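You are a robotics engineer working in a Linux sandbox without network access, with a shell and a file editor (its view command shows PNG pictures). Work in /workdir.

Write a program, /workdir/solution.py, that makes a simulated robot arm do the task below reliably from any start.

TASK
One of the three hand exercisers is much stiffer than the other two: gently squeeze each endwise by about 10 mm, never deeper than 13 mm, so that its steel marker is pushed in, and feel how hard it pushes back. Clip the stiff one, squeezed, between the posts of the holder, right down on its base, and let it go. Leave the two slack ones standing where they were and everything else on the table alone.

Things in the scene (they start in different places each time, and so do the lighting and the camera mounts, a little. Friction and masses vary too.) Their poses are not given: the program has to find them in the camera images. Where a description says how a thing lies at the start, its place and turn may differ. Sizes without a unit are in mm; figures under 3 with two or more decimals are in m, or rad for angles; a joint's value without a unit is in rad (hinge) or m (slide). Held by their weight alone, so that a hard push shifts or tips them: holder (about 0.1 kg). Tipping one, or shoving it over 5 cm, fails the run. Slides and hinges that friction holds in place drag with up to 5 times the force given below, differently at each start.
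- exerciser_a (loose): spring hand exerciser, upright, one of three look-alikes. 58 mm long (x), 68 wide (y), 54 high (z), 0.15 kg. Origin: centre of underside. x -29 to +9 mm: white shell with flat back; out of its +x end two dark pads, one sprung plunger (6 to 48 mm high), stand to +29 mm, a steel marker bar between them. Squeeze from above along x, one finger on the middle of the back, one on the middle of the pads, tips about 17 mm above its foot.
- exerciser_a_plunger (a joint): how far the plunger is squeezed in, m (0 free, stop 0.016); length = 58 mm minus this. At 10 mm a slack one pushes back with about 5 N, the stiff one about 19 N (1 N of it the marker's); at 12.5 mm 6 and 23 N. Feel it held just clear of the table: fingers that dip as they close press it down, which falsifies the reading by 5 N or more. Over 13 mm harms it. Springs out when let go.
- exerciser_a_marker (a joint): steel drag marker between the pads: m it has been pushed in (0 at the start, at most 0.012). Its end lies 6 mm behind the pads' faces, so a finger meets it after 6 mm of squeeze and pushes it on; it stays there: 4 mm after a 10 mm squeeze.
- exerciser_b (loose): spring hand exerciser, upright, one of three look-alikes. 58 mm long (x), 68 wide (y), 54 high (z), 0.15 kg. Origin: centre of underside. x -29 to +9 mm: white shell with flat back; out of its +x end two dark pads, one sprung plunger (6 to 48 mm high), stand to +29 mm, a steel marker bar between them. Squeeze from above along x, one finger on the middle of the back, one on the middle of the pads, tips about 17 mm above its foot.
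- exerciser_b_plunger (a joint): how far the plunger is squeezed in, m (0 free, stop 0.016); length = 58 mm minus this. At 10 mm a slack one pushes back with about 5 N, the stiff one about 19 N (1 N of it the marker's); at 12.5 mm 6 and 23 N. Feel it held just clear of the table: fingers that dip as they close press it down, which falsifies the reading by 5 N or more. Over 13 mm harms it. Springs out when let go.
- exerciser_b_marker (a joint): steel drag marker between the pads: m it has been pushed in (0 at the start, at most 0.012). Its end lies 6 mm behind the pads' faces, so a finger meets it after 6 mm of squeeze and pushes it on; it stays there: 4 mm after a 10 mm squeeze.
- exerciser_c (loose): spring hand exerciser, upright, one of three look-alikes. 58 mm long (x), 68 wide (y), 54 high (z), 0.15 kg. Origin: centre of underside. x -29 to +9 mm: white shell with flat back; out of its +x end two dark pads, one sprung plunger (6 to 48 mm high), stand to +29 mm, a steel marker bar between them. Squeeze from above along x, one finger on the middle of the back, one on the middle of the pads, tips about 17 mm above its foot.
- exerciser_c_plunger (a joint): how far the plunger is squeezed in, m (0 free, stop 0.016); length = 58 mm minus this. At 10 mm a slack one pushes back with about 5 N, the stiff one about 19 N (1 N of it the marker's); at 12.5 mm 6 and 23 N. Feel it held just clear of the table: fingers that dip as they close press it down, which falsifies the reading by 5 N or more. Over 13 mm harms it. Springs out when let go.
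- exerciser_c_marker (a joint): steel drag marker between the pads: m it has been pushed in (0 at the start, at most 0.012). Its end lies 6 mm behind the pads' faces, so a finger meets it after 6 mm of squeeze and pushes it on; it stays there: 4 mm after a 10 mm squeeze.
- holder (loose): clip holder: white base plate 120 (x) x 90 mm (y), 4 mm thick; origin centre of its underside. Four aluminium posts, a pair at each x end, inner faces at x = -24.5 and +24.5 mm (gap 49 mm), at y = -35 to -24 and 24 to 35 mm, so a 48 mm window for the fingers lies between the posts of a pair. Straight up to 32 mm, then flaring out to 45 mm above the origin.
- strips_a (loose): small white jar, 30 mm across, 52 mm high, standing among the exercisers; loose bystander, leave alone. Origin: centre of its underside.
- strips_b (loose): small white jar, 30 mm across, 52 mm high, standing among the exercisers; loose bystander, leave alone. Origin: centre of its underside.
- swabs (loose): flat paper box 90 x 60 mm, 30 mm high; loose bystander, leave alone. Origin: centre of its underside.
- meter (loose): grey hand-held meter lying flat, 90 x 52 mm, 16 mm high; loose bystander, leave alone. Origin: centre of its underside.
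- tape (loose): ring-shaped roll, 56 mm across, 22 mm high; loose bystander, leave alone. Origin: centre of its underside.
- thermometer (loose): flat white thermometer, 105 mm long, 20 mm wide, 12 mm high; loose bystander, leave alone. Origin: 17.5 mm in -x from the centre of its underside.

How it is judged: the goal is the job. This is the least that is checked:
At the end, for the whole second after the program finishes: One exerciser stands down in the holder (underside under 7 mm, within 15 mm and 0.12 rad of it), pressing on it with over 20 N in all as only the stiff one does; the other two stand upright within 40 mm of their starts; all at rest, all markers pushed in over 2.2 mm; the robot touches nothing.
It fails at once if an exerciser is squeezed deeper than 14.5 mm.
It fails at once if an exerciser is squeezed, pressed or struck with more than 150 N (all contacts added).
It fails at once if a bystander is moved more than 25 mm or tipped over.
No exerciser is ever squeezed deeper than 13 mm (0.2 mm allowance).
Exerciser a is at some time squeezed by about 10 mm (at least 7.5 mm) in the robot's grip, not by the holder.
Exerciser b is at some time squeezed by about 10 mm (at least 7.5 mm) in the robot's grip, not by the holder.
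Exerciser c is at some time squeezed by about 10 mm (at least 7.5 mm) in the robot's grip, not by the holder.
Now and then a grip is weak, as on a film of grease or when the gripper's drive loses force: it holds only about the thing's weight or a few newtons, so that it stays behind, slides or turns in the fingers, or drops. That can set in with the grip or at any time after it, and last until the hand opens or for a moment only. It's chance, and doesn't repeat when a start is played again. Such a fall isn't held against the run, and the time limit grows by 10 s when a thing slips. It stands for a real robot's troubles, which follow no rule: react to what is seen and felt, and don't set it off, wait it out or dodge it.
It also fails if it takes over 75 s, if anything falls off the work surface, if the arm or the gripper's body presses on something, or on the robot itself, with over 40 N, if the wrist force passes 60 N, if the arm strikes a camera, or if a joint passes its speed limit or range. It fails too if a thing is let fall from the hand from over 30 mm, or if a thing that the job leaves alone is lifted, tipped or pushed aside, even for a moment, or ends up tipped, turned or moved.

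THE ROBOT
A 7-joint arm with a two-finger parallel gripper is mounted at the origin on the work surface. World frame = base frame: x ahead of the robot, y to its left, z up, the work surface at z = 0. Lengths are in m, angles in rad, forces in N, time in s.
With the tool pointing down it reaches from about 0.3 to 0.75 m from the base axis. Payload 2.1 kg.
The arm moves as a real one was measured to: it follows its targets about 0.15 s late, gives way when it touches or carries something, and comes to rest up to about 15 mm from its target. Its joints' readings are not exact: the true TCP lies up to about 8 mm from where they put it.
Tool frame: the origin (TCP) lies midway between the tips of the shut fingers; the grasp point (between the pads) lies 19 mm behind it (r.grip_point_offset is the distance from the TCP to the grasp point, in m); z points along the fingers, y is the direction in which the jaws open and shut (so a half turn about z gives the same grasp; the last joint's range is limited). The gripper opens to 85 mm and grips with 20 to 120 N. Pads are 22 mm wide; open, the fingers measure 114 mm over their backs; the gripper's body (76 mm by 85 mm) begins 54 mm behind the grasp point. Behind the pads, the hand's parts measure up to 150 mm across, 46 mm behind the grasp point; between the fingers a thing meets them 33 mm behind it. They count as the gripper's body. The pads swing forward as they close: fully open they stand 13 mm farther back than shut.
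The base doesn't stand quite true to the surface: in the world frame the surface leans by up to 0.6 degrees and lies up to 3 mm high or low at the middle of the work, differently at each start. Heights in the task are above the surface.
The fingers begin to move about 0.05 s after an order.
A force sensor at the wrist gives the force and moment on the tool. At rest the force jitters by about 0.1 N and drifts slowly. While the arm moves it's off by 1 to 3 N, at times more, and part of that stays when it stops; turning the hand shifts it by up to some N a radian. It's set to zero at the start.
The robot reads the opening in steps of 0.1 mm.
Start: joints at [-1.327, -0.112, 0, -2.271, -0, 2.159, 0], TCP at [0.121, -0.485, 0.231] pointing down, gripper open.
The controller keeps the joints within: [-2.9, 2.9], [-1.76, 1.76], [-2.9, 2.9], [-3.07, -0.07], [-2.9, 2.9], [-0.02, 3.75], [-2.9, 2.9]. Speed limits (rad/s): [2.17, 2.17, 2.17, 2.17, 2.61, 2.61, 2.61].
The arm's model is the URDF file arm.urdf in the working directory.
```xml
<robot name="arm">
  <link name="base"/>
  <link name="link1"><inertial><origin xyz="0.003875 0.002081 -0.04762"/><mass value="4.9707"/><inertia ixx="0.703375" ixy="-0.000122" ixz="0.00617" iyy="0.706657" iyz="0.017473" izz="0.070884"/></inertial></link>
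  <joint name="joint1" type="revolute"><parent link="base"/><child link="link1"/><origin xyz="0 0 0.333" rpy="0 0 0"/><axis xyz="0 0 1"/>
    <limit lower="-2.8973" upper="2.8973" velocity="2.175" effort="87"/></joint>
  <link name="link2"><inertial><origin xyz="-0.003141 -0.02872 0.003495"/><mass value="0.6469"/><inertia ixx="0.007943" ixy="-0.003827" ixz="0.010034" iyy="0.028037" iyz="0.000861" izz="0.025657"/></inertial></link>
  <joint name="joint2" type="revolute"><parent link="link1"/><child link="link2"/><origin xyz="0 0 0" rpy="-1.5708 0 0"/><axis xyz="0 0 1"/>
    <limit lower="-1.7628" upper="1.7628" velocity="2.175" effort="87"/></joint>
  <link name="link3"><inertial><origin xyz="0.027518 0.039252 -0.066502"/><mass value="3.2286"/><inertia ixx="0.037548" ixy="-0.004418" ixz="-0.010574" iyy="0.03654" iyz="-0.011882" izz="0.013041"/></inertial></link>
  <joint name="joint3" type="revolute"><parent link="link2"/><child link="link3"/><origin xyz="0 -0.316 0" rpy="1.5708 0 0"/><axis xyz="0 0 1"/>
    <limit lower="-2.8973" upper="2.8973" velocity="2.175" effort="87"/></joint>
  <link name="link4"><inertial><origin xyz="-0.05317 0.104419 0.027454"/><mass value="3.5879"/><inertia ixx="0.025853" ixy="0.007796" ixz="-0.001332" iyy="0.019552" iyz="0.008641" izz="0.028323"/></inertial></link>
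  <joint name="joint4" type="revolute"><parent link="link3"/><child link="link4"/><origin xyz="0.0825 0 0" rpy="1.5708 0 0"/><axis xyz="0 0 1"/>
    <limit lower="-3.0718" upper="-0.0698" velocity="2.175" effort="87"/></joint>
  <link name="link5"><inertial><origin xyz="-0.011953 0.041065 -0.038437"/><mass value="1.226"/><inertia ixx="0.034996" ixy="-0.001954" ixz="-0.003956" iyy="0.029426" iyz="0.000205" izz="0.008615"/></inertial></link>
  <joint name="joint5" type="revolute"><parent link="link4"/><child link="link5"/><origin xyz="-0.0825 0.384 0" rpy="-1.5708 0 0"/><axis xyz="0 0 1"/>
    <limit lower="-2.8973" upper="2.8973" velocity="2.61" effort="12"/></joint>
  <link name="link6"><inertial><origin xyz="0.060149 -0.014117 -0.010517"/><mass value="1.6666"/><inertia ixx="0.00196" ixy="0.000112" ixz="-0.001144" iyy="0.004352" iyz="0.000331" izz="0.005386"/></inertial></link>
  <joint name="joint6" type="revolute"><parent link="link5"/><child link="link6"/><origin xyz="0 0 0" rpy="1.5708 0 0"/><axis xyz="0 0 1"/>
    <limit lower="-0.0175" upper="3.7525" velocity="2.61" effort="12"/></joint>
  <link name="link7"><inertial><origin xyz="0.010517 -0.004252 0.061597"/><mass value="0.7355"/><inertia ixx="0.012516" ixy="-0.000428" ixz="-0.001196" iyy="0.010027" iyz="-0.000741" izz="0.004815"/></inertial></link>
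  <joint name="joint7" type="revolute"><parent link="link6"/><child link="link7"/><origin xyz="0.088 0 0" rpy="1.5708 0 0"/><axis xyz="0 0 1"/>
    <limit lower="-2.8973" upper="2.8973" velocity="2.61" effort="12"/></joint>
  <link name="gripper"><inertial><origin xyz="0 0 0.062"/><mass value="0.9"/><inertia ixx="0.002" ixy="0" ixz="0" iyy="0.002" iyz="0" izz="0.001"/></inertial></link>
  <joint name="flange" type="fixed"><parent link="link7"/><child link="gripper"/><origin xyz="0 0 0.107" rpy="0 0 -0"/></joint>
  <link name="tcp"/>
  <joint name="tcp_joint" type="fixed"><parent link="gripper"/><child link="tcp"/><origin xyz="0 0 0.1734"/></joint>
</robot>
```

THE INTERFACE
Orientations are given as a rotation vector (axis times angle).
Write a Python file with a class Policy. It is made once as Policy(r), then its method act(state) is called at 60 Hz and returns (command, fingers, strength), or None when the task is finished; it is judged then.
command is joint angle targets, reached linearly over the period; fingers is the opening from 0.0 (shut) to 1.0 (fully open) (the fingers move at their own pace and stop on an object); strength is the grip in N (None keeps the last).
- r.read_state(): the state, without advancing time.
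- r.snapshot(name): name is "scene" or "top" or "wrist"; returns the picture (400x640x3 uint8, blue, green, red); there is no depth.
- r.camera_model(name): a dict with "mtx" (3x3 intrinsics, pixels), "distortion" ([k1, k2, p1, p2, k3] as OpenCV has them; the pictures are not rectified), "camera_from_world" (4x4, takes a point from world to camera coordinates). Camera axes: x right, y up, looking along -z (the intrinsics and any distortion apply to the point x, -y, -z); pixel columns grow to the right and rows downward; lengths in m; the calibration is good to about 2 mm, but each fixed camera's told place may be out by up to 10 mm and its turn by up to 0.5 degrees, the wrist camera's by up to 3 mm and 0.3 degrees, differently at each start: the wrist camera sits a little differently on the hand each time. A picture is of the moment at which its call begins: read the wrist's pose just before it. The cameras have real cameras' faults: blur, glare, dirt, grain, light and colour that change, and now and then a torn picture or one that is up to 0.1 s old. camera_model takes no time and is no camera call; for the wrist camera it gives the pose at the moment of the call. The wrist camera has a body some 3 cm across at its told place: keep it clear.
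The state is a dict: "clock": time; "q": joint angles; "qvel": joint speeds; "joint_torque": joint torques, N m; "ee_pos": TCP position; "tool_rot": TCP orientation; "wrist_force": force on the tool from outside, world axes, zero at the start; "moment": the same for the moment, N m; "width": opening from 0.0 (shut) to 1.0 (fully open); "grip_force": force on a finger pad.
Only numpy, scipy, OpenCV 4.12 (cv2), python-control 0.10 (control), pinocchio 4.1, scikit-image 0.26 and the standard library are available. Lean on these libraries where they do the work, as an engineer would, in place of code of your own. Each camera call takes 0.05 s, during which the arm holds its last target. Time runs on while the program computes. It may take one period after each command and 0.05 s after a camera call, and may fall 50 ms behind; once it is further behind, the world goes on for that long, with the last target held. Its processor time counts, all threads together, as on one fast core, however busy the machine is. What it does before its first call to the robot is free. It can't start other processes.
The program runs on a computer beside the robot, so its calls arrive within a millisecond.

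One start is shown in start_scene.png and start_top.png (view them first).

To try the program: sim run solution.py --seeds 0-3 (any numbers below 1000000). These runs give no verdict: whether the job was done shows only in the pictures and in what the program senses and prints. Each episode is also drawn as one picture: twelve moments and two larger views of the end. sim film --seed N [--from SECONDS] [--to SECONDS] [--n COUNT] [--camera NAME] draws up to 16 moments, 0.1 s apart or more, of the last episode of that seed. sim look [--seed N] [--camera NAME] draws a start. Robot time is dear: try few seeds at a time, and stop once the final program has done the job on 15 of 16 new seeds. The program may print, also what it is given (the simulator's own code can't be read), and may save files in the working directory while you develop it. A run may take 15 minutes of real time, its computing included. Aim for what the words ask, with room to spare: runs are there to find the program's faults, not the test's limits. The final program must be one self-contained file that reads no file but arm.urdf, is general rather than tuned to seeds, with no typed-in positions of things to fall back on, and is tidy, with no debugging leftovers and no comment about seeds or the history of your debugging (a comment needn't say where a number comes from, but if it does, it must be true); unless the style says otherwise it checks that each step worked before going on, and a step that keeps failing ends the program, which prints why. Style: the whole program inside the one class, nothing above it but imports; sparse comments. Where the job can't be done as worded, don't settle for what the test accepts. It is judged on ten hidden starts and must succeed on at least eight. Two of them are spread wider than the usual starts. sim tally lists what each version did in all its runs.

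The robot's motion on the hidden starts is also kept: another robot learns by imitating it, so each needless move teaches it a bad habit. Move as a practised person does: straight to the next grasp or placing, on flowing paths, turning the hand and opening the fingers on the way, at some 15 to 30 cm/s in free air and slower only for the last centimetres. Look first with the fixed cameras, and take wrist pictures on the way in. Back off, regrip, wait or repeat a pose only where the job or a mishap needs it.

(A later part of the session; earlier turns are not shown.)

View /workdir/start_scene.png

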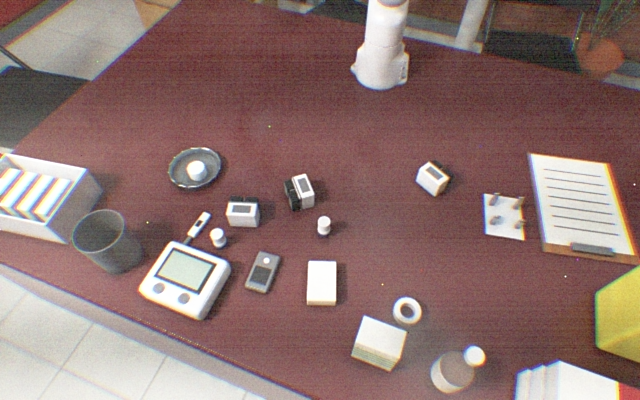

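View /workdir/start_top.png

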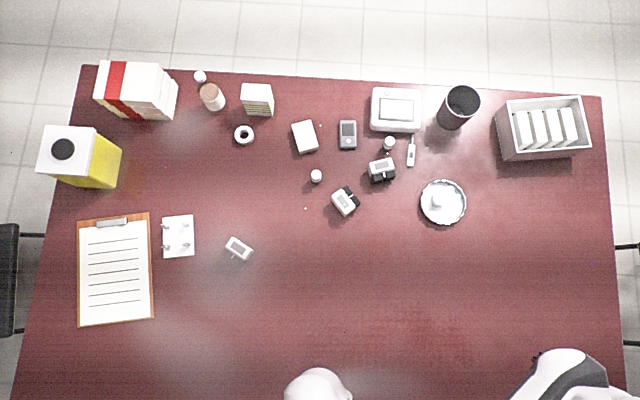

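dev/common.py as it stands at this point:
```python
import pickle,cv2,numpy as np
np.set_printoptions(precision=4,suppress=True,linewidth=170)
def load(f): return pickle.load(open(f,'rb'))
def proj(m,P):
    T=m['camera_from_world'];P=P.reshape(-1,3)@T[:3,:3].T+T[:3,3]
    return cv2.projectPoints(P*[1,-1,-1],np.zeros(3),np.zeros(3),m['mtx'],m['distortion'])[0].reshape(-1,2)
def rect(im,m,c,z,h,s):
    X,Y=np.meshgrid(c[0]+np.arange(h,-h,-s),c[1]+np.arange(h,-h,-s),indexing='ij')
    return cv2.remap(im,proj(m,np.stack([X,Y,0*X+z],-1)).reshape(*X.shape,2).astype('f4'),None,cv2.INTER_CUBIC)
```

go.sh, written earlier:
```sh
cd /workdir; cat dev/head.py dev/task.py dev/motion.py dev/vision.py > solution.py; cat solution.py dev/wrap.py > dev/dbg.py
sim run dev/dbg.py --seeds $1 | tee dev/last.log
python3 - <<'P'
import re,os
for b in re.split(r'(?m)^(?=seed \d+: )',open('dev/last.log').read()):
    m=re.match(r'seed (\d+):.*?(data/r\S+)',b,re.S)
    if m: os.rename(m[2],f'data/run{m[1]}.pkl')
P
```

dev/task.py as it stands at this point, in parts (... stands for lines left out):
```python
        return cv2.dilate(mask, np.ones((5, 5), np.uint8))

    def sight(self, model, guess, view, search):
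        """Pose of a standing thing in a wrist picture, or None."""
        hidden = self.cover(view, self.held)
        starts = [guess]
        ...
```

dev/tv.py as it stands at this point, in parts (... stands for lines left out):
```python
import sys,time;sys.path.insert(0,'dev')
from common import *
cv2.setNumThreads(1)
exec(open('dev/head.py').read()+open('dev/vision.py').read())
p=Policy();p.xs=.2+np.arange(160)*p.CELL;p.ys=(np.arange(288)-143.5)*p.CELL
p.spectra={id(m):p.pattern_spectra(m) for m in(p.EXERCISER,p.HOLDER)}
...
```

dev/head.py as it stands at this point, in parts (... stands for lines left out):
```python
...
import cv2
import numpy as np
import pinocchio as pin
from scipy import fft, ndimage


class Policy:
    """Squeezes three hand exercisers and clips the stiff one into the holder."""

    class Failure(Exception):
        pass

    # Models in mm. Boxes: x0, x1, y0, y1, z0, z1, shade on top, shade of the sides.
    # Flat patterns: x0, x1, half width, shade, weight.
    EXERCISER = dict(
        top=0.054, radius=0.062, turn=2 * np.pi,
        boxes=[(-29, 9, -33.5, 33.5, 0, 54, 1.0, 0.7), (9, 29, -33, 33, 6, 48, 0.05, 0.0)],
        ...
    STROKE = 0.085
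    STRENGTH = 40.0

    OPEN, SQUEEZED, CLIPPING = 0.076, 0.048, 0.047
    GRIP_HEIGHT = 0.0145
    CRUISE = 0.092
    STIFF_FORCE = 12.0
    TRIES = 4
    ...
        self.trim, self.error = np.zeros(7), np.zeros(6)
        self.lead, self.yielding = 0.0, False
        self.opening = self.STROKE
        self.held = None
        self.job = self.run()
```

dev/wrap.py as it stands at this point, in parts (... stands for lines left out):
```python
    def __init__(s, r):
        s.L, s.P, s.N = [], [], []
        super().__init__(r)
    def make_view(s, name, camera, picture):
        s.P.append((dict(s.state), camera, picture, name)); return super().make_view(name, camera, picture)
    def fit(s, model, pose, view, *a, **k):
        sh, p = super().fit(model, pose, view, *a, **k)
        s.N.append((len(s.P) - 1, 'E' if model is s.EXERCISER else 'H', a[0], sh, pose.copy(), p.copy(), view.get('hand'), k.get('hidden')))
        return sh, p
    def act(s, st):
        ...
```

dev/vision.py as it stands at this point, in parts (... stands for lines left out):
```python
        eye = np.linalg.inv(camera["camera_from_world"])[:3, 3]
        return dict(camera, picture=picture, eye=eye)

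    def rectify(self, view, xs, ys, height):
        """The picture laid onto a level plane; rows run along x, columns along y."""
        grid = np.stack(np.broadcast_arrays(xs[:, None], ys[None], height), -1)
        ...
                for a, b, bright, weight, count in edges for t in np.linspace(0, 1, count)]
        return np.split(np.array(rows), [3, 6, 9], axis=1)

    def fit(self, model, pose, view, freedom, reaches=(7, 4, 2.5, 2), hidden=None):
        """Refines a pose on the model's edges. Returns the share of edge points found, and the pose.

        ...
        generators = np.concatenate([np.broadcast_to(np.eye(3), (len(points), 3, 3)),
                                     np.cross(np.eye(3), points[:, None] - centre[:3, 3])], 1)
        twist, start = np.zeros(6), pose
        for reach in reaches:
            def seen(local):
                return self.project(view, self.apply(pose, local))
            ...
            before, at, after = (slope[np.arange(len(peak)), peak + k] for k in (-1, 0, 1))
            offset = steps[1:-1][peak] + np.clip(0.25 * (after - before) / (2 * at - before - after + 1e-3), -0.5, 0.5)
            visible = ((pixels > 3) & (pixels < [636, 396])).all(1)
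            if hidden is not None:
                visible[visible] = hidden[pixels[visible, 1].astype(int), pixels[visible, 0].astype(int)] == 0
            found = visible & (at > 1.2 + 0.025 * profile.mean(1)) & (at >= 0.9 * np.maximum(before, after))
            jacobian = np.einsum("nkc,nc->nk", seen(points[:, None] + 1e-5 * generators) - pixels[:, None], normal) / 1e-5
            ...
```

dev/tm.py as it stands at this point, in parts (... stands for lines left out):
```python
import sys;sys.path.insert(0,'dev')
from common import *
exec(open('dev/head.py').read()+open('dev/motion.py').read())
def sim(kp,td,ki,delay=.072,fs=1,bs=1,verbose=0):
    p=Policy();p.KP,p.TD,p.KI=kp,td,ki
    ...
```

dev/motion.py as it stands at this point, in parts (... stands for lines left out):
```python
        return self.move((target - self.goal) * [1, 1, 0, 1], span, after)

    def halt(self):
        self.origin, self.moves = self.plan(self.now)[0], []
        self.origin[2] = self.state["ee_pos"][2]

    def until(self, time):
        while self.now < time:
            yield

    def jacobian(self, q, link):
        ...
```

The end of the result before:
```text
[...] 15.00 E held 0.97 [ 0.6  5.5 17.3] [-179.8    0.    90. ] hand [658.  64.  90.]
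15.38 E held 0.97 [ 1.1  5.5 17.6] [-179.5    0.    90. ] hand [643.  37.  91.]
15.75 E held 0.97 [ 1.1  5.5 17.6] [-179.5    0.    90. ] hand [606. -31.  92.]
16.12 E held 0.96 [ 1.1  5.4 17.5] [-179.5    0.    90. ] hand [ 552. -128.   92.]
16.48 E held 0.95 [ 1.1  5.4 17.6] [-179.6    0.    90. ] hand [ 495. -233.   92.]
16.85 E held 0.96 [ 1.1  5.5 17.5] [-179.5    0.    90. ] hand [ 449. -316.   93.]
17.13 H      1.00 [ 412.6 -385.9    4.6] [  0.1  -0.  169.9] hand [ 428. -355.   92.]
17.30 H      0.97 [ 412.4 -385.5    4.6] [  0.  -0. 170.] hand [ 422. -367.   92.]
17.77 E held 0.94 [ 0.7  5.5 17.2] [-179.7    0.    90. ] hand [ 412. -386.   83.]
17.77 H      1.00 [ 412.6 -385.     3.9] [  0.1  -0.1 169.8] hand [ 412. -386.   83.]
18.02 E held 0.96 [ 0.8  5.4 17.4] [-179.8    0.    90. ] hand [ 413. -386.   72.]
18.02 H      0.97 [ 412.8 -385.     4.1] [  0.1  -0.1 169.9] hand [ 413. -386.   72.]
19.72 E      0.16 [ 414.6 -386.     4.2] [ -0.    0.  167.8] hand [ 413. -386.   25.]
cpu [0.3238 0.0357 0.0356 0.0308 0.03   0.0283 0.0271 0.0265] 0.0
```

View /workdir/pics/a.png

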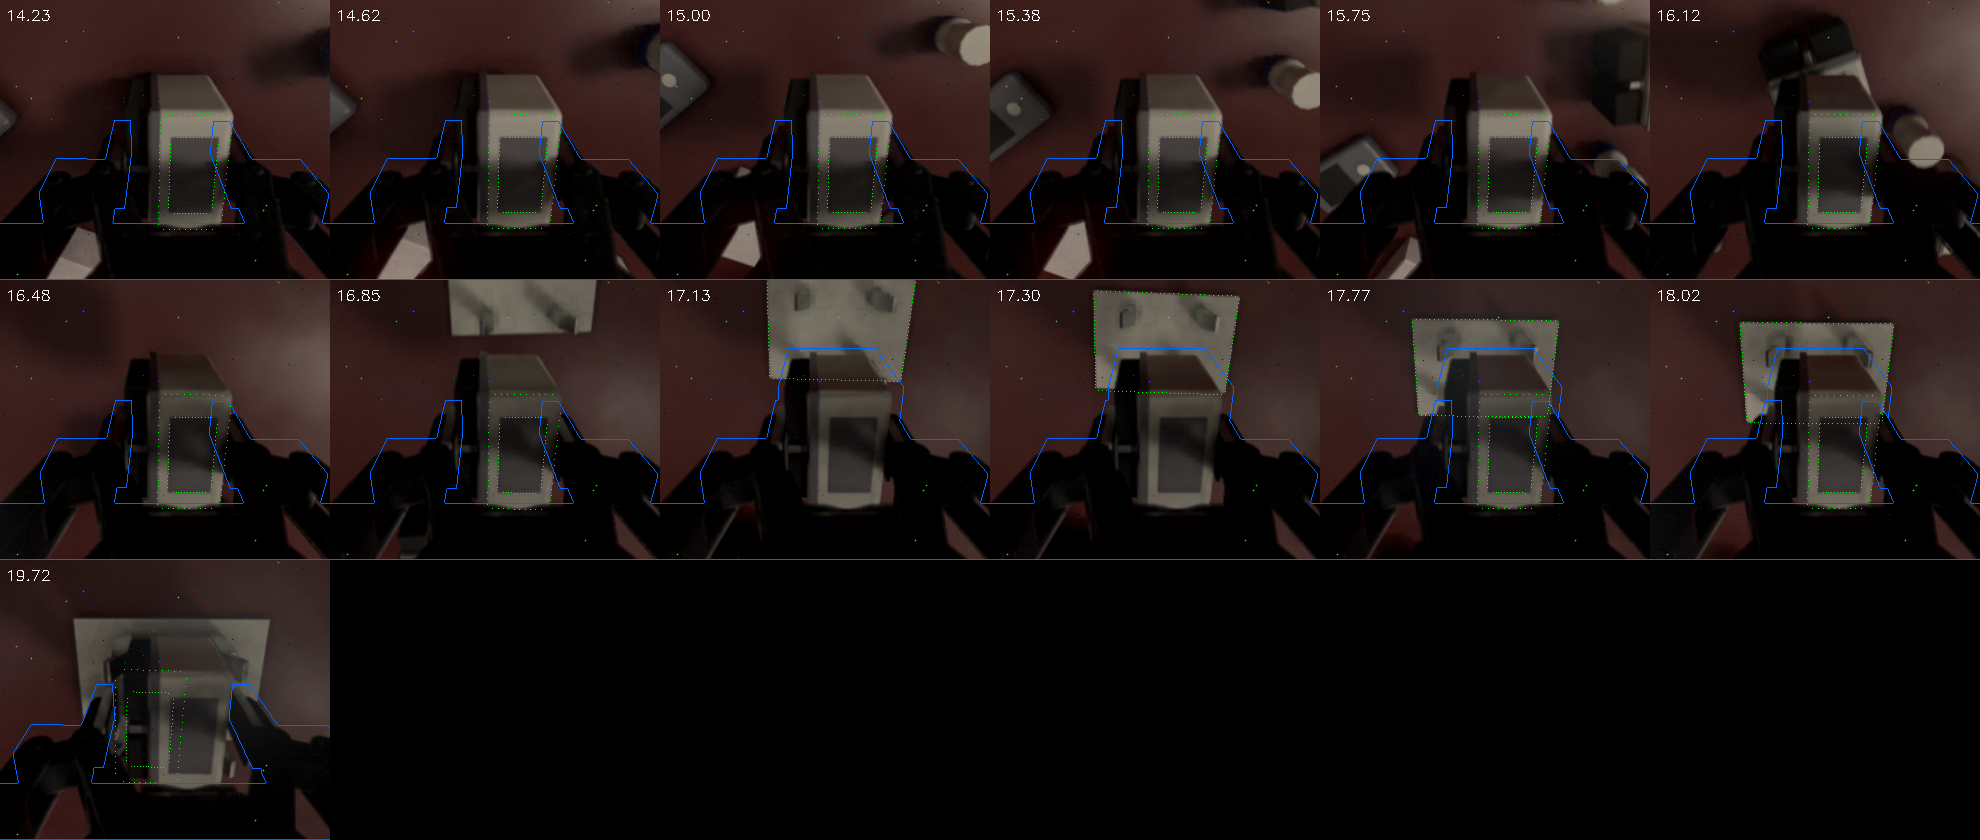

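```bash
cd /workdir; cat > dev/task.py <<'E'

    # ---------------------------------------------------------------- the job

    def run(self):
        exercisers = self.survey()
        start = self.state["ee_pos"]
        order = min(itertools.permutations(exercisers), key=lambda poses: np.linalg.norm(
            np.diff([start] + [pose[:3, 3] for pose in poses], axis=0), axis=1).sum())
        clipped = False
        for pose in order:
            self.others = [other for other in order if other is not pose]
            clipped |= yield from self.handle(pose, clipped)
        yield from self.until(self.move_z(self.goal[2] + 0.08, 0.8))
        if not clipped:
            raise self.Failure("none of the exercisers felt stiff")
        print("Done: the stiff exerciser is in the holder.")

    def handle(self, pose, holder_taken):
        """Feels one exerciser and leaves it where it belongs. Returns whether it went into the holder."""
        slack = False
        for _ in range(self.TRIES):
            try:
                yield from self.grasp(pose)
                force = yield from self.squeeze(pose)
                print(f"The exerciser at {pose[:2, 3].round(2)} pushes back with {force:.1f} N.")
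                slack = force < self.STIFF_FORCE
                if slack or holder_taken:
                    yield from self.until(self.move_z(self.station(pose, None)[2] + 0.001, 0.45) - 0.05)
                    if (yield from self.release(pose)) is None:
                        raise self.Mishap("the exerciser is not seen standing")
                    if not slack:
                        raise self.Failure("two exercisers feel stiff")
                    return False
                yield from self.clip(pose)
                return True
            except self.Mishap as mishap:
                print(f"Mishap at {self.now:.1f} s: {mishap}.")
                yield from self.recover(pose)
                if slack or self.seated(pose):
                    return not slack
        raise self.Failure("the same exerciser went wrong too often")

    def grasp(self, pose):
        """Brings the open fingers down on either side of an exerciser."""
        self.opening = self.OPEN
        step = self.station(pose, None) - self.goal
        if np.linalg.norm(step[:2]) < 0.012 and abs(step[2]) < 0.04 and abs(step[3]) < 0.2:
            yield from self.until(self.move(step, 0.4 + 10 * abs(step[2])))
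            return
        yield from self.approach(self.EXERCISER, pose)
        height = self.station(pose, None)[2]
        end = self.move_z(height, 0.5 + 6.5 * (self.goal[2] - height))
        unloaded, looks = self.push, [end - 0.7, end - 0.42]
        while self.now < end - 0.1:
            if self.push - unloaded > 8:
                raise self.Mishap("the fingers met something on the way down")
            if looks and self.now > looks[0]:
                looks.pop(0)
                yield from self.track(self.EXERCISER, pose, 0.35)
            yield from self.tick()

    def squeeze(self, pose):
        """Squeezes by 10 mm, lifting just clear of the table, and returns the push on the fingers."""
        yield from self.close_in(0.062, 0.07)
        end = self.now + 0.8 if self.in_holder(pose) else self.move_z(self.goal[2] + 0.008, 0.6, 0.1)
        yield from self.close_in(self.SQUEEZED, 0.028)
        yield from self.until(end - 0.1)
        readings = []
        for _ in range(8):
            readings.append((self.state["grip_force"], self.width))
            yield from self.tick()
        side = np.sign(self.hand[:3, 1] @ pose[:3, 0])
        self.held = self.frame([0, side * (0.029 - self.width / 2), self.GRIP_HEIGHT + 0.002], side * np.pi / 2)
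        self.held = self.held @ np.diag([1, -1, -1, 1])
        forces, widths = np.transpose(readings)
        if forces.min() < 2.5 or widths.max() > self.SQUEEZED + 0.0015:
            raise self.Mishap(f"no proper squeeze ({forces.min():.1f} N at {1000 * widths.max():.1f} mm)")
        if forces.mean() > self.STIFF_FORCE and not self.in_holder(pose):
            self.sight_held((yield from self.look()))
            if self.foot - pose[2, 3] < 0.001:
                raise self.Mishap("the exerciser stayed behind")
        return float(forces.mean())

    def clip(self, pose):
        """Takes the squeezed exerciser to the holder, seats it and lets go."""
        self.opening = self.CLIPPING
        for tries_left in (2, 1, 0):
            try:
                self.carrying = True
                if not self.in_holder(self.hand @ self.held):
                    yield from self.approach(self.HOLDER, self.holder)
                pressed = yield from self.press_home()
                break
            except self.Mishap as mishap:
                yield from self.until(self.halt())
                self.sight_held((yield from self.look()))
                if not (tries_left and self.firm and self.square):
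                    raise
                print(f"Mishap at {self.now:.1f} s: {mishap}; the grip is good, going on.")
        seen = yield from self.release(pose)
        if not (pressed if seen is None else self.seated(pose)):
            raise self.Mishap("the exerciser is not right down in the holder")

    def press_home(self):
        """Lowers the held exerciser between the posts. Returns whether the base was felt where it should be."""
        seat = self.station(self.holder, self.held)[2]
        span = 0.5 + 16 * max(self.goal[2] - seat, 0)
        self.move_z(seat + 0.003, span)
        end = self.move_z(seat - 0.009, 1.1, span - 0.55) + 0.3
        unloaded, looks = self.push, [self.now + 0.15, self.now + 0.35]
        while self.now < end:
            above, force = self.state["ee_pos"][2] - seat, self.push - unloaded
            if above > 0.024 and force > 7:
                raise self.Mishap("the exerciser met the posts")
            if force > (4 if above < 0.0015 else 18):
                break
            if looks and self.now > looks[0] and above > 0.045:
                looks.pop(0)
                yield from self.track(self.HOLDER, self.holder, 0.3)
            yield from self.tick()
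        self.halt()
        self.yielding = True
        return force > 4 and abs(above) < 0.003

    def release(self, pose):
        """Lets the spring out gently and notes in pose where the exerciser stands. None if it is not seen."""
        self.carrying = False
        pose[:] = self.upright(self.hand @ self.held)
        if not self.in_holder(pose):
            pose[:] = pose @ self.frame([(self.width - 0.058) / 2, 0, 0])
        yield from self.close_in(0.060, 0.04)
        self.held, self.opening, self.yielding = None, self.OPEN, False
        yield from self.until(self.now + 0.05)
        for _ in range(3):
            view = yield from self.look()
            seen = self.sight(self.EXERCISER, pose, view)
            if seen is not None:
                pose[:] = seen
                if self.in_holder(pose):
                    holder = self.sight(self.HOLDER, self.holder, view, np.linalg.inv(view["hand"]) @ seen)
                    self.holder = self.holder if holder is None else holder
                return seen
        return None

    def recover(self, pose):
        """Gets the hand open and empty, and pose up to date."""
        yield from self.until(self.halt())
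        if self.held is not None and self.state["grip_force"] > 0.3:
            self.sight_held((yield from self.look()))
            if not self.in_holder(self.hand @ self.held, 0.05):
                yield from self.put_back(pose)
            if (yield from self.release(pose)) is not None:
                return
        self.held, self.opening, self.yielding = None, self.OPEN, False
        yield from self.until(self.move_z(0.17, 1.1, 0.1))
        pose[:] = yield from self.find()

    def put_back(self, pose):
        """Lowers a badly held exerciser onto the spot it came from."""
        target = self.station(pose, None)
        if np.linalg.norm((target - self.goal)[:2]) > 0.008:
            end = self.travel(target, pose[2, 3])
            while self.now < end - 0.1 and self.state["grip_force"] > 0.3:
                yield from self.tick()
            if self.state["grip_force"] <= 0.3:
                yield from self.until(self.halt())
                return
        self.sight_held((yield from self.look()))
        drop = max(self.foot - pose[2, 3], 0)
        end = self.move(target * [1, 1, 0, 0] - self.goal * [1, 1, 0, 0] - [0, 0, drop, 0], 0.4 + 10 * drop)
        unloaded = self.push
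        while self.now < end and self.push - unloaded < 6:
            yield from self.tick()
        self.halt()

    def approach(self, model, pose):
        """Flies to above a thing, steering by wrist pictures that agree; pose is updated in place."""
        arrival = self.travel(self.station(pose, self.held), pose[2, 3])
        sightings, confirmed, stepped_aside = [], False, False
        next_look = self.now + 0.3
        while True:
            distance = np.linalg.norm(self.goal[:2] - self.state["ee_pos"][:2])
            if confirmed and distance < 0.012 and self.now > arrival - 0.35:
                return
            if self.now > arrival + 3:
                raise self.Mishap("the wrist camera does not find its target")
            if self.now > arrival + 0.6 and not (confirmed or stepped_aside):
                stepped_aside = True
                self.move(np.r_[0.05 * self.hand[:2, 0], 0.05, 0], 0.8)
            near = distance < 0.11 and self.now > arrival - 0.85
            if self.now >= next_look and (near or self.carrying):
                view = yield from self.look()
                next_look = self.now + (0.12 if near else 0.3)
                if self.carrying:
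                    self.watch_load(view)
                seen = None
                if near:
                    seen = self.sight(model, pose if confirmed else self.search(model, pose, view), view, self.held)
                if seen is not None:
                    if any(self.agree(seen, earlier) for earlier in sightings[-3:]):
                        confirmed, pose[:] = True, seen
                        self.steer(pose, max(0.35, arrival - self.now - 0.1))
                    sightings.append(seen)
            yield from self.tick()

    def track(self, model, pose, span):
        view = yield from self.look()
        if self.carrying:
            self.watch_load(view)
        seen = self.sight(model, pose, view, self.held)
        if seen is not None and self.agree(seen, pose):
            pose[:] = seen
            self.steer(pose, span)

    def steer(self, pose, span):
        target = self.station(pose, self.held)
        self.move_level(target, max(span, 0.25 + 12 * np.linalg.norm((target - self.goal)[:2])))

    def travel(self, target, floor):
        """Starts the flight to above a station, over everything on the table. Returns the time of arrival."""
        bearing = np.arctan2(target[1], target[0])
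        wrist = np.arctan2(self.goal[1], self.goal[0]) - self.goal[3]
        yaws = [yaw for yaw in target[3] + np.pi * np.arange(-2, 3) if abs(bearing - yaw) < 2.45]
        target = np.r_[target[:3], min(yaws, key=lambda yaw: abs(bearing - yaw - wrist))]
        step = target - self.goal
        span = max(0.55 + np.linalg.norm(step[:2]) / 0.22, 0.5 + abs(step[3]) / 1.3)
        height = max(floor, 0) + self.CLEARANCE + (self.GRIP_HEIGHT if self.held is None else self.held[2, 3])
        if height > self.goal[2] + 0.01:
            self.move_z(height, 0.75)
            return self.move_level(target, span, 0.32 if self.held is None else 0.42)
        self.move_z(height, span)
        return self.move_level(target, span)

    def station(self, pose, held):
        """Hand x, y, z, yaw that grips the exerciser at pose or, given held, seats it in the holder at pose."""
        wanted = self.heading(pose) + (np.pi / 2 if held is None else self.heading(held))
        yaw = wanted + np.pi * np.round((self.goal[3] - wanted) / np.pi)
        if held is None:
            middle = (self.GAP - 0.058) / 2 if self.in_holder(pose) else 0
            return np.r_[self.apply(pose, np.array([middle, 0, self.GRIP_HEIGHT])), yaw]
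        foot = pin.rpy.rpyToMatrix(np.pi, 0, yaw) @ self.apply(held, np.array([self.CLIPPED / 2 - 0.029, 0, 0]))
        return np.r_[pose[:3, 3] + [0, 0, self.HOLDER["top"]] - foot, yaw]

    def close_in(self, opening, speed):
        for self.opening in np.linspace(self.opening, opening, 2 + int(60 * abs(opening - self.opening) / speed))[1:]:
            yield from self.tick()

    # ---------------------------------------------------------------- checks

    def tick(self):
        yield
        if self.carrying and not self.firm:
            raise self.Mishap("the grip gave way")

    def watch_load(self, view):
        hang = self.held[2, 3]
        self.sight_held(view)
        if self.held[2, 3] > hang + 0.003 or not self.square:
            raise self.Mishap("the exerciser slides in the fingers")

    @property
    def width(self):
        return self.state["width"] * self.STROKE

    @property
    def push(self):
        return self.state["wrist_force"][2]

    @property
    def foot(self):
        return (self.hand @ self.held)[2, 3]

    @property
    def firm(self):
        return self.state["grip_force"] > self.STIFF_FORCE and self.width < self.SQUEEZED + 0.0015

    @property
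    def square(self):
        return abs(self.held[0, 2]) < 0.08 and abs(self.held[0, 3]) < 0.009 and self.held[2, 3] < self.GRIP_HEIGHT + 0.012

    def in_holder(self, pose, below=0.028):
        offset = (np.linalg.inv(self.holder) @ pose)[:3, 3]
        return np.linalg.norm(offset[:2]) < 0.02 and offset[2] < below

    def seated(self, pose):
        relative = np.linalg.inv(self.holder) @ pose
        return self.in_holder(pose, self.HOLDER["top"] + 0.0025) and abs(relative[1, 3]) < 0.01 and abs(relative[1, 0]) < 0.08

    def agree(self, one, other):
        return np.linalg.norm((one - other)[:3, 3]) < 0.0035 and abs(one[:3, 1] @ other[:3, 0]) < 0.05

    # ---------------------------------------------------------------- looking

    def survey(self):
        for _ in range(self.TRIES):
            views = [self.snapshot("top"), self.snapshot("scene")]
            exercisers = self.detect(self.EXERCISER, views, 7)[:3]
            holders = self.detect(self.HOLDER, views, 2)
            self.state = self.r.read_state()
            if len(exercisers) == 3 and exercisers[2][0] > 0.6 and holders and holders[0][0] > 0.65:
                self.holder = holders[0][1]
                return [pose for _, pose in exercisers]
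        raise self.Failure("the fixed cameras do not show three exercisers and the holder")

    def find(self):
        """Pose of the exerciser that left the hand: on the table, or caught in the holder."""
        for second in ("scene", "top", "scene"):
            view = yield from self.look()
            options = [self.match(self.EXERCISER, self.holder @ self.frame([0, 0, z], turn), view, [0], 0.03)
                       for z in (0.004, 0.02, 0.036) for turn in (0, np.pi)]
            options += self.detect(self.EXERCISER, [view, self.snapshot(second)], 7)
            self.state = self.r.read_state()
            for score, pose in sorted(options, key=lambda option: -option[0]):
                if score > 0.6 and all(np.linalg.norm((pose - other)[:2, 3]) > 0.04 for other in self.others):
                    seen = self.sight(self.EXERCISER, self.search(self.EXERCISER, pose, view), view)
                    if seen is not None or score > 0.75:
                        return pose if seen is None else seen
        raise self.Failure("the exerciser is not standing anywhere in sight")

    def snapshot(self, name):
        self.state = self.r.read_state()
        hand, camera = self.hand, self.r.camera_model(name)
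        picture = self.r.snapshot(name)
        self.state = self.r.read_state()
        return dict(camera, picture=cv2.medianBlur(picture, 3) if name == "wrist" else picture, hand=hand,
                    eye=np.linalg.inv(camera["camera_from_world"])[:3, 3])

    def look(self):
        # The arm holds its target during the camera call, so that target is set half a call ahead.
        self.lead = 0.025
        yield
        self.lead = 0.0
        return self.snapshot("wrist")

    def search(self, model, guess, view):
        options = [self.match(model, guess, view, [-0.13, 0, 0.13], 0.033)]
        if model is self.EXERCISER:
            options.append(self.match(model, self.reverse(guess), view, [0], 0.033))
        return max(options, key=lambda option: option[0])[1]

    def sight(self, model, guess, view, held=None):
        """Pose of a standing thing in a wrist picture, or None."""
        tilt = 0.008 if model is self.HOLDER else 0.02
        share, pose = self.fit(model, guess, view, [0.01, 0.01, 0.006, tilt, tilt, 0.1], self.cover(view, model, held))
        if share < 0.55:
            return None
        return self.upright(pose) if model is self.EXERCISER else self.frame(pose[:3, 3], self.heading(pose))

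    def sight_held(self, view):
        """Updates where the exerciser sits in the hand, if the picture shows it."""
        hidden = self.cover(view, self.EXERCISER, None)
        for slide in (0, 0.008, 0.016, 0.024):
            guess = view["hand"] @ self.frame([0, 0, slide]) @ self.held
            share, pose = self.fit(self.EXERCISER, guess, view, [0.01, 0.01, 0.01, 0.05, 0.003, 0.03], hidden)
            if share > 0.6:
                self.held = np.linalg.inv(view["hand"]) @ pose
                return

    def upright(self, pose):
        middle = np.array([0, 0, 0.03])
        return self.frame(self.apply(pose, middle) - middle, self.heading(pose))

    def cover(self, view, model, held):
        """Mask of what the hand, and an exerciser in it, hide of a model from the wrist camera."""
        half, back = 500 * self.width, 13 * (self.width / self.STROKE) ** 2.5
        boxes = [(view["hand"], (-10, 14), (s * (half + 8), s * (half + 30)), (-back - 36, -60)) for s in (-1, 1)]
        if model is self.HOLDER:
            boxes += [(view["hand"], (-11, 11), (s * half, s * (half + 9)), (-back, -45)) for s in (-1, 1)]
        if held is not None:
            boxes += [(view["hand"] @ held, (-31, 22), (-36, 36), (-1, 55))]
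        mask = np.zeros(view["picture"].shape[:2], np.uint8)
        mask[345:] = 1
        for pose, *spans in boxes:
            pixels = self.project(view, self.apply(pose, np.array(list(itertools.product(*spans))) / 1000))
            cv2.fillConvexPoly(mask, cv2.convexHull(pixels.astype(np.int32)), 1)
        return cv2.dilate(mask, np.ones((5, 5), np.uint8))
E
python3 - <<'E'
def sub(f,*prs):
    s=open(f).read()
    for a,b in prs:
        assert a in s,a
        s=s.replace(a,b)
    open(f,'w').write(s)
sub('dev/head.py',('''    class Failure(Exception):
        pass
''','''    class Failure(Exception):
        """Ends the program."""

    class Mishap(Exception):
        """A step went wrong and is tried again."""
'''),('OPEN, SQUEEZED, CLIPPING = 0.076, 0.048, 0.047','OPEN, SQUEEZED, CLIPPING = 0.076, 0.048, 0.0467\n    CLIPPED, GAP = 0.047, 0.049'),('CRUISE = 0.092','CLEARANCE = 0.072'),('self.held = None','self.held, self.carrying = None, False\n        self.holder, self.others = None, []'),('fft, ndimage','fft'))
s=open('dev/vision.py').read();a=s.index('    def make_view');b=s.index('    def rectify');open('dev/vision.py','w').write(s[:a]+s[b:])
sub('dev/vision.py',('freedom, reaches=(7, 4, 2.5, 2), hidden=None)','freedom, hidden)'),('in reaches:','in (8, 4, 2.5, 2):'),('''            if hidden is not None:
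                visible[''','''            visible['''))
sub('dev/motion.py',('''        self.origin, self.moves = self.plan(self.now)[0], []
        self.origin[2] = self.state["ee_pos"][2]
''','''        """Drops the plan: brakes along the second half of a move, and stops any descent where it is."""
        self.carrying = False
        start, span = self.now + self.LAG, 0.5
        place, speed, _ = self.plan(start)
        if speed[2] <= 0:
            place[2], speed[2] = self.state["ee_pos"][2], 0
        step = speed * span / 1.875
        self.origin, self.moves = place - step / 2, [(start - span / 2, span, step)]
        return start + span / 2
'''),('''        while self.now < time:
            yield''','''        while self.now < time:
            yield from self.tick()'''))
sub('dev/wrap.py',('''    def make_view(s, name, camera, picture):
        s.P.append((dict(s.state), camera, picture, name)); return super().make_view(name, camera, picture)''','''    def snapshot(s, name):
        st = dict(s.state); v = super().snapshot(name); s.P.append((st, {k: v[k] for k in ('mtx', 'distortion', 'camera_from_world')}, v['picture'], name)); v['i'] = len(s.P) - 1; return v'''),('len(s.P) - 1, \'E\'',"view['i'], 'E'"),("k.get('hidden')","a[1]"))
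E
bash dev/go.sh 3-10
```

```text
seed 3: ran (21.85 s, 0.08 s of it while the program computed)
  peaks (forces smoothed over 0.04 s; joint_speed as a share of its limit): {'wrist_N': 5.41, 'joint_speed': 0.83}
  printed:
    The exerciser at [ 0.52 -0.16] pushes back with 18.7 N.
    The exerciser at [0.53 0.08] pushes back with 6.3 N.
    The exerciser at [0.66 0.18] pushes back with 5.6 N.
    Done: the stiff exerciser is in the holder.
    data/r216295979_16176.pkl
seed 4: ran (21.94 s, 0.09 s of it while the program computed)
  peaks (forces smoothed over 0.04 s; joint_speed as a share of its limit): {'wrist_N': 6.09, 'joint_speed': 0.64}
  printed:
    The exerciser at [ 0.57 -0.09] pushes back with 17.2 N.
    The exerciser at [ 0.69 -0.02] pushes back with 4.9 N.
    The exerciser at [0.55 0.13] pushes back with 6.5 N.
    Done: the stiff exerciser is in the holder.
    data/r216298303_16177.pkl
seed 5: ran (22.69 s, 0.07 s of it while the program computed)
  peaks (forces smoothed over 0.04 s; joint_speed as a share of its limit): {'wrist_N': 4.79, 'joint_speed': 0.66}
  printed:
    The exerciser at [ 0.64 -0.13] pushes back with 6.2 N.
    The exerciser at [ 0.51 -0.07] pushes back with 5.2 N.
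    The exerciser at [0.53 0.21] pushes back with 18.0 N.
    Done: the stiff exerciser is in the holder.
    data/r216293101_16178.pkl
seed 6: ran (19.87 s, 0.07 s of it while the program computed)
  peaks (forces smoothed over 0.04 s; joint_speed as a share of its limit): {'wrist_N': 5.68, 'joint_speed': 0.5}
  printed:
    The exerciser at [ 0.54 -0.16] pushes back with 7.7 N.
    The exerciser at [ 0.55 -0.02] pushes back with 7.7 N.
    The exerciser at [0.61 0.18] pushes back with 20.1 N.
    Done: the stiff exerciser is in the holder.
    data/r216283123_16180.pkl
seed 7: ran (22.67 s, 0.09 s of it while the program computed)
  peaks (forces smoothed over 0.04 s; joint_speed as a share of its limit): {'wrist_N': 4.89, 'joint_speed': 0.56}
  printed:
    The exerciser at [ 0.54 -0.15] pushes back with 5.9 N.
    The exerciser at [0.49 0.03] pushes back with 4.9 N.
    The exerciser at [0.62 0.26] pushes back with 18.9 N.
    Done: the stiff exerciser is in the holder.
    data/r216404501_22933.pkl
seed 8: ran (21.17 s, 0.09 s of it while the program computed)
  peaks (forces smoothed over 0.04 s; joint_speed as a share of its limit): {'wrist_N': 3.24, 'joint_speed': 0.51}
  printed:
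    The exerciser at [ 0.64 -0.2 ] pushes back with 20.1 N.
    The exerciser at [0.44 0.08] pushes back with 7.7 N.
    The exerciser at [0.6  0.27] pushes back with 5.7 N.
    Done: the stiff exerciser is in the holder.
    data/r216408611_23429.pkl
seed 9: ran (21.93 s, 0.1 s of it while the program computed)
  peaks (forces smoothed over 0.04 s; joint_speed as a share of its limit): {'wrist_N': 4.89, 'joint_speed': 0.62}
  printed:
    The exerciser at [ 0.64 -0.15] pushes back with 6.9 N.
    The exerciser at [0.55 0.06] pushes back with 5.2 N.
    The exerciser at [0.59 0.18] pushes back with 18.5 N.
    Done: the stiff exerciser is in the holder.
    data/r216408717_23432.pkl
seed 10: ran (22.01 s, 0.09 s of it while the program computed)
  peaks (forces smoothed over 0.04 s; joint_speed as a share of its limit): {'wrist_N': 3.91, 'joint_speed': 0.88}
  printed:
    The exerciser at [ 0.4 -0.2] pushes back with 19.7 N.
    The exerciser at [ 0.6  -0.13] pushes back with 7.2 N.
    The exerciser at [0.53 0.08] pushes back with 6.3 N.
    Done: the stiff exerciser is in the holder.
    data/r216419487_23436.pkl
seed 3 drawn, picture: /workdir/pics/film_36_3.png
seed 4 drawn, picture: /workdir/pics/film_36_4.png
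seed 5 drawn, picture: /workdir/pics/film_36_5.png
seed 6 drawn, picture: /workdir/pics/film_36_6.png
seed 7 drawn, picture: /workdir/pics/film_36_7.png
seed 8 drawn, picture: /workdir/pics/film_36_8.png
seed 9 drawn, picture: /workdir/pics/film_36_9.png
seed 10 drawn, picture: /workdir/pics/film_36_10.png
8 run
```

View /workdir/pics/film_36_10.png

```bash
cd /workdir; cat > dev/stat.py <<'E'
import sys;sys.path.insert(0,'dev')
from common import *
import pinocchio as pin
for s in sys.argv[1:]:
    L,P,N=load(f'data/run{s}.pkl');A=lambda k:np.array([l[k] for l in L])
    v=abs(A('qvel'))/[2.17,2.17,2.17,2.17,2.61,2.61,2.61];i,j=np.unravel_index(v.argmax(),v.shape);w=A('width')*85;g=A('grip_force');t=A('clock');p=A('ee_pos')
    k=np.where(g>15)[0][-1] if (g>15).any() else 0
    sh=lambda c,h:[n[3] for n in N if n[1]==c and (n[2][4]<.005)==h]
    F=A('wrist_force');pre=F[max(k-60,0):k-15];hd=[np.linalg.inv(n[6])@n[5] for n in N if n[2][4]<.005 and n[3]>.6]
    H=[n[5] for n in N if n[1]=='H' and n[3]>.55];E=[n for n in N if n[1]=='E' and P[n[0]][0]['clock']>t[k]]
    rel=np.linalg.inv(H[-1])@E[0][5] if E and H else np.eye(4)
    print(s,'j%d %.2f@%.1f'%(j+1,v.max(),t[i]),'minw %.1f'%w.min(),'err %.1f'%(abs(A('err')[:,:3]).max()*1e3),'vmax %.2f'%np.linalg.norm((p[6:]-p[:-6])/(t[6:]-t[:-6])[:,None],axis=1).max(),'shares E',np.sort(sh('E',False))[:3].round(2),'held',np.sort(sh('E',True))[:2].round(2),'H',np.sort(sh('H',False))[:2].round(2),
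      'Fpre',np.ptp(pre,0).round(1),'\n     held',(hd[-1][:3,3]*1e3).round(1),'rel',(rel[:3,3]*1e3).round(1),np.degrees(pin.rpy.matrixToRpy(rel[:3,:3])).round(1),'holder moved',((H[-1]-H[-2])[:3,3]*1e3).round(1),'cpu',np.sort(A('cpu'))[-3:].round(3))
E
python3 dev/stat.py 3 4 5 6 7 8 9 10; python3 dev/show.py 6 l 3.5 6 4
```

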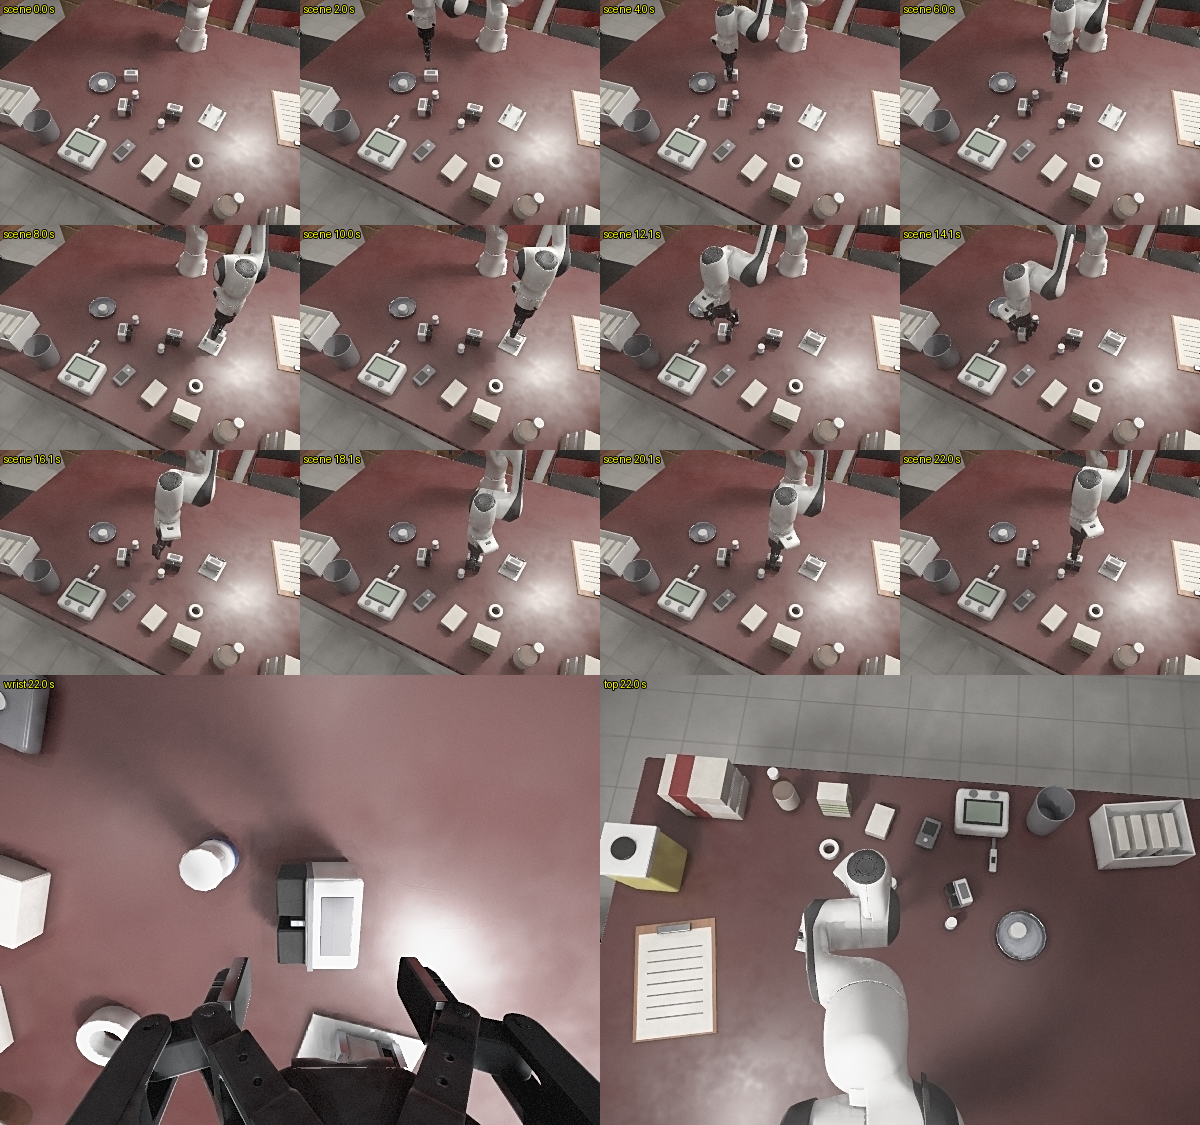

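```text
3 j7 0.83@11.4 minw 47.0 err 2.9 vmax 0.35 shares E [0.31 0.81 0.92] held [0.92 0.92] H [0.98 0.99] Fpre [2.3 1.9 2.5] 
     held [ 0.5 -6.8 18. ] rel [-3.3  0.7  2.6] [  -1.     0.  -179.9] holder moved [ 1.9  1.2 -0.1] cpu [0.046 0.05  0.434]
4 j7 0.64@15.9 minw 47.0 err 3.8 vmax 0.35 shares E [0.78 0.88 0.88] held [0.93 0.94] H [0.86 0.99] Fpre [2.  2.4 1.4] 
     held [ 0.3  3.6 16.9] rel [-3.6 -0.9  3.1] [  1.   -0.5 179.6] holder moved [-1.4  0.8 -0. ] cpu [0.049 0.05  0.504]
5 j7 0.66@7.2 minw 47.0 err 2.8 vmax 0.36 shares E [0.18 0.76 0.86] held [0.76 0.76] H [0.97 1.  ] Fpre [1.3 1.7 1.8] 
     held [-0.1  3.  16. ] rel [ 4.7 -0.8  3.4] [0.3 0.  0.4] holder moved [-0.1  1.4 -0. ] cpu [0.046 0.047 0.445]
6 j7 0.50@6.8 minw 47.2 err 2.7 vmax 0.35 shares E [0.45 0.93 0.93] held [0.94 0.94] H [0.89 0.99] Fpre [1.6 1.7 2. ] 
     held [ 0.5  2.7 16.2] rel [-4.4  0.9  2.4] [  0.8  -0.1 179.9] holder moved [ 0.8  1.1 -0.2] cpu [0.052 0.056 0.312]
7 j7 0.56@7.4 minw 47.0 err 2.9 vmax 0.36 shares E [0.92 0.92 0.95] held [0.89 0.9 ] H [0.9  0.99] Fpre [2.3 1.7 1.5] 
     held [ 2.2 -6.  17.2] rel [ 4.5 -1.2  2.6] [-1.1  0.3  0.1] holder moved [ 0.   1.4 -0.2] cpu [0.051 0.056 0.478]
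8 j7 0.51@6.4 minw 47.0 err 3.1 vmax 0.35 shares E [0.64 0.69 0.87] held [0.92 0.93] H [0.97 0.97] Fpre [2.1 1.9 2.6] 
     held [ 1.7  4.7 17. ] rel [-4.1 -1.1  4.2] [  1.4  -0.4 179.6] holder moved [-1.4  1.1 -0.1] cpu [0.05  0.053 0.524]
9 j7 0.62@12.2 minw 47.0 err 3.1 vmax 0.35 shares E [0.77 0.91 0.95] held [0.89 0.89] H [0.93 0.97] Fpre [1.8 2.6 1.7] 
     held [ 1.  -8.1 16.9] rel [ 5.1 -1.   4.6] [-0.4  0.2 -0.2] holder moved [-0.5  0.8  0.3] cpu [0.063 0.064 0.501]
10 j7 0.88@10.8 minw 47.0 err 2.4 vmax 0.34 shares E [0.5  0.63 0.71] held [0.92 0.93] H [0.97 0.98] Fpre [1.7 2.7 2. ] 
     held [-0.   5.5 15.5] rel [4.1 1.  2.5] [ 0.9 -0.2 -0. ] holder moved [-0.6  1.3 -0.5] cpu [0.053 0.055 0.524]
3.50 [ 539. -156.   48.  646.] [ 0.1  0.5 -0.2 -0.   0.   2.8] w 76.0 76.0 g 0.0 [-4.4 -3.3 -0.1]
3.62 [ 539. -156.   34.  649.] [0.4 0.6 0.3 0.  0.2 1.2] w 76.0 76.0 g 0.0 [-5.5 -3.6 -0.2]
3.68 [ 539. -156.   28.  650.] [0.4 0.6 0.5 0.1 0.3 1.4] w 76.0 76.0 g 0.0 [-5.9 -2.9 -1.1]
3.75 [ 539. -156.   24.  649.] [0.1 0.7 0.4 0.2 0.6 1. ] w 76.0 76.0 g 0.0 [-5.3 -3.9 -0.8]
3.82 [ 539. -156.   22.  649.] [-0.   0.6  0.3  0.1  0.5 -0.5] w 74.8 76.0 g 0.0 [-5.  -3.9 -0.4]
3.88 [ 539. -155.   21.  648.] [ 0.   0.2  0.2 -0.   0.1 -2. ] w 70.2 75.2 g 0.0 [-5.3 -3.2 -0.8]
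3.95 [ 540. -155.   21.  647.] [ 0.  -0.   0.2 -0.   0.1 -3. ] w 65.5 70.8 g 0.0 [-5.2 -2.9 -0.7]
4.02 [ 540. -155.   21.  647.] [ 0.   0.   0.2  0.   0.1 -3. ] w 61.5 66.0 g 0.0 [-5.  -3.5 -0.5]
4.08 [ 540. -155.   21.  647.] [ 0.   0.   0.2  0.   0.1 -3.1] w 59.7 61.8 g 0.0 [-4.7 -3.9  0.3]
4.15 [ 540. -155.   21.  647.] [ 0.   0.   0.2  0.   0.1 -3.1] w 57.8 59.9 g 0.0 [-4.4 -3.3 -0.3]
4.22 [ 540. -155.   21.  647.] [ 0.   0.   0.2  0.   0.1 -3.1] w 55.9 58.1 g 0.0 [-4.6 -3.3  0. ]
4.28 [ 540. -155.   21.  647.] [-0.3  0.1 -0.   0.2  0.8 -3. ] w 54.1 56.1 g 1.4 [-4.5 -3.4  0.1]
4.35 [ 540. -155.   22.  647.] [-0.5  0.2  0.1  0.4  1.6 -3.1] w 52.2 54.3 g 2.0 [-5.  -3.3 -0.7]
4.42 [ 540. -155.   23.  647.] [-0.6  0.2  0.8  0.5  1.9 -3.1] w 50.3 52.4 g 2.5 [-5.2 -3.1 -1.7]
4.48 [ 540. -155.   24.  647.] [-0.5  0.1  1.8  0.3  1.1 -3. ] w 48.5 50.6 g 6.9 [-5.1 -3.4 -2.2]
4.55 [ 540. -155.   26.  647.] [-0.4  0.1  2.4  0.1  0.5 -3. ] w 48.0 48.8 g 7.6 [-5.6 -3.4 -1.8]
4.62 [ 540. -155.   28.  647.] [-0.5  0.2  2.2  0.1  0.6 -3. ] w 48.0 48.1 g 7.7 [-5.2 -3.7 -1.3]
4.68 [ 540. -155.   28.  647.] [-0.6  0.2  1.5  0.1  0.6 -3.1] w 48.0 48.1 g 7.7 [-5.7 -3.8 -1.1]
4.75 [ 540. -155.   29.  647.] [-0.8  0.2  0.7  0.3  1.2 -3.1] w 48.0 48.1 g 7.7 [-5.2 -3.6 -0.9]
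4.82 [ 540. -155.   29.  647.] [-0.9  0.3  0.6  0.4  1.6 -3.1] w 48.0 48.1 g 7.7 [-5.4 -3.2 -1.5]
4.88 [ 540. -155.   29.  647.] [-0.9  0.3  0.6  0.4  1.6 -3. ] w 48.0 48.1 g 7.7 [-5.2 -3.3 -1.4]
4.95 [ 540. -155.   29.  647.] [-0.9  0.3  0.6  0.5  1.6 -3. ] w 48.0 48.1 g 7.7 [-5.2 -3.5 -1.3]
5.02 [ 540. -155.   29.  647.] [-0.9  0.3  0.4  0.4  1.5 -3. ] w 48.0 48.1 g 7.7 [-5.4 -3.4 -1.1]
5.08 [ 540. -155.   28.  647.] [-0.7  0.2 -0.2  0.3  1.  -3. ] w 48.0 48.1 g 7.7 [-5.2 -3.6 -1.5]
5.15 [ 540. -155.   26.  647.] [-0.2  0.1 -0.8 -0.2 -0.7 -3. ] w 48.0 48.1 g 7.7 [-4.9 -3.2 -1.8]
5.22 [ 540. -155.   25.  647.] [ 0.5 -0.1 -1.1 -0.9 -3.2 -3.1] w 48.0 48.1 g 7.7 [-5.7 -3.3 -1.9]
5.28 [ 540. -155.   23.  647.] [ 0.9 -0.2 -1.  -1.2 -4.1 -3.1] w 48.0 48.1 g 7.7 [-5.4 -3.2 -1.7]
5.35 [ 540. -155.   23.  647.] [ 1.  -0.3 -0.7 -1.2 -4.2 -3. ] w 48.7 48.1 g 7.7 [-5.1 -3.3 -1.9]
5.42 [ 540. -155.   23.  647.] [ 1.  -0.3 -0.6 -1.3 -4.4 -3.1] w 51.3 48.5 g 3.9 [-5.3 -3.4 -0.9]
5.48 [ 540. -155.   23.  647.] [ 1.  -0.3 -0.6 -1.3 -4.4 -3. ] w 54.0 51.1 g 3.0 [-5.  -3.5 -0.9]
5.55 [ 540. -155.   23.  647.] [ 1.  -0.3 -0.6 -1.3 -4.4 -3.1] w 56.7 53.7 g 2.0 [-5.4 -3.3 -0.8]
5.62 [ 540. -155.   23.  647.] [ 1.  -0.3 -0.6 -1.3 -4.4 -3.1] w 59.3 56.4 g 1.1 [-5.3 -3.1 -1. ]
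5.68 [ 540. -155.   23.  647.] [ 1.  -0.3 -0.6 -1.3 -4.4 -3.1] w 76.0 59.0 g 0.0 [-5.2 -3.4  0.6]
5.80 [ 540. -155.   23.  647.] [ 1.  -0.3 -0.6 -1.3 -4.4 -3.1] w 76.0 72.7 g 0.0 [-5.4 -3.4 -0.1]
5.87 [ 540. -155.   23.  647.] [ 1.  -0.3 -0.6 -1.3 -4.4 -3. ] w 76.0 76.0 g 0.0 [-5.2 -3.3  0.1]
5.93 [ 540. -155.   23.  647.] [ 0.8 -0.2 -0.4 -1.1 -3.7 -3. ] w 76.0 76.0 g 0.0 [-5.2 -3.1 -0.2]
6.00 [ 540. -155.   26.  647.] [-0.4  0.1 -0.1  0.1  0.3 -3. ] w 76.0 76.0 g 0.0 [-5.4 -2.9 -1.4]
cpu [0.3118 0.0557 0.0525 0.0486 0.0458 0.0437 0.0436 0.0407] 0.0
```

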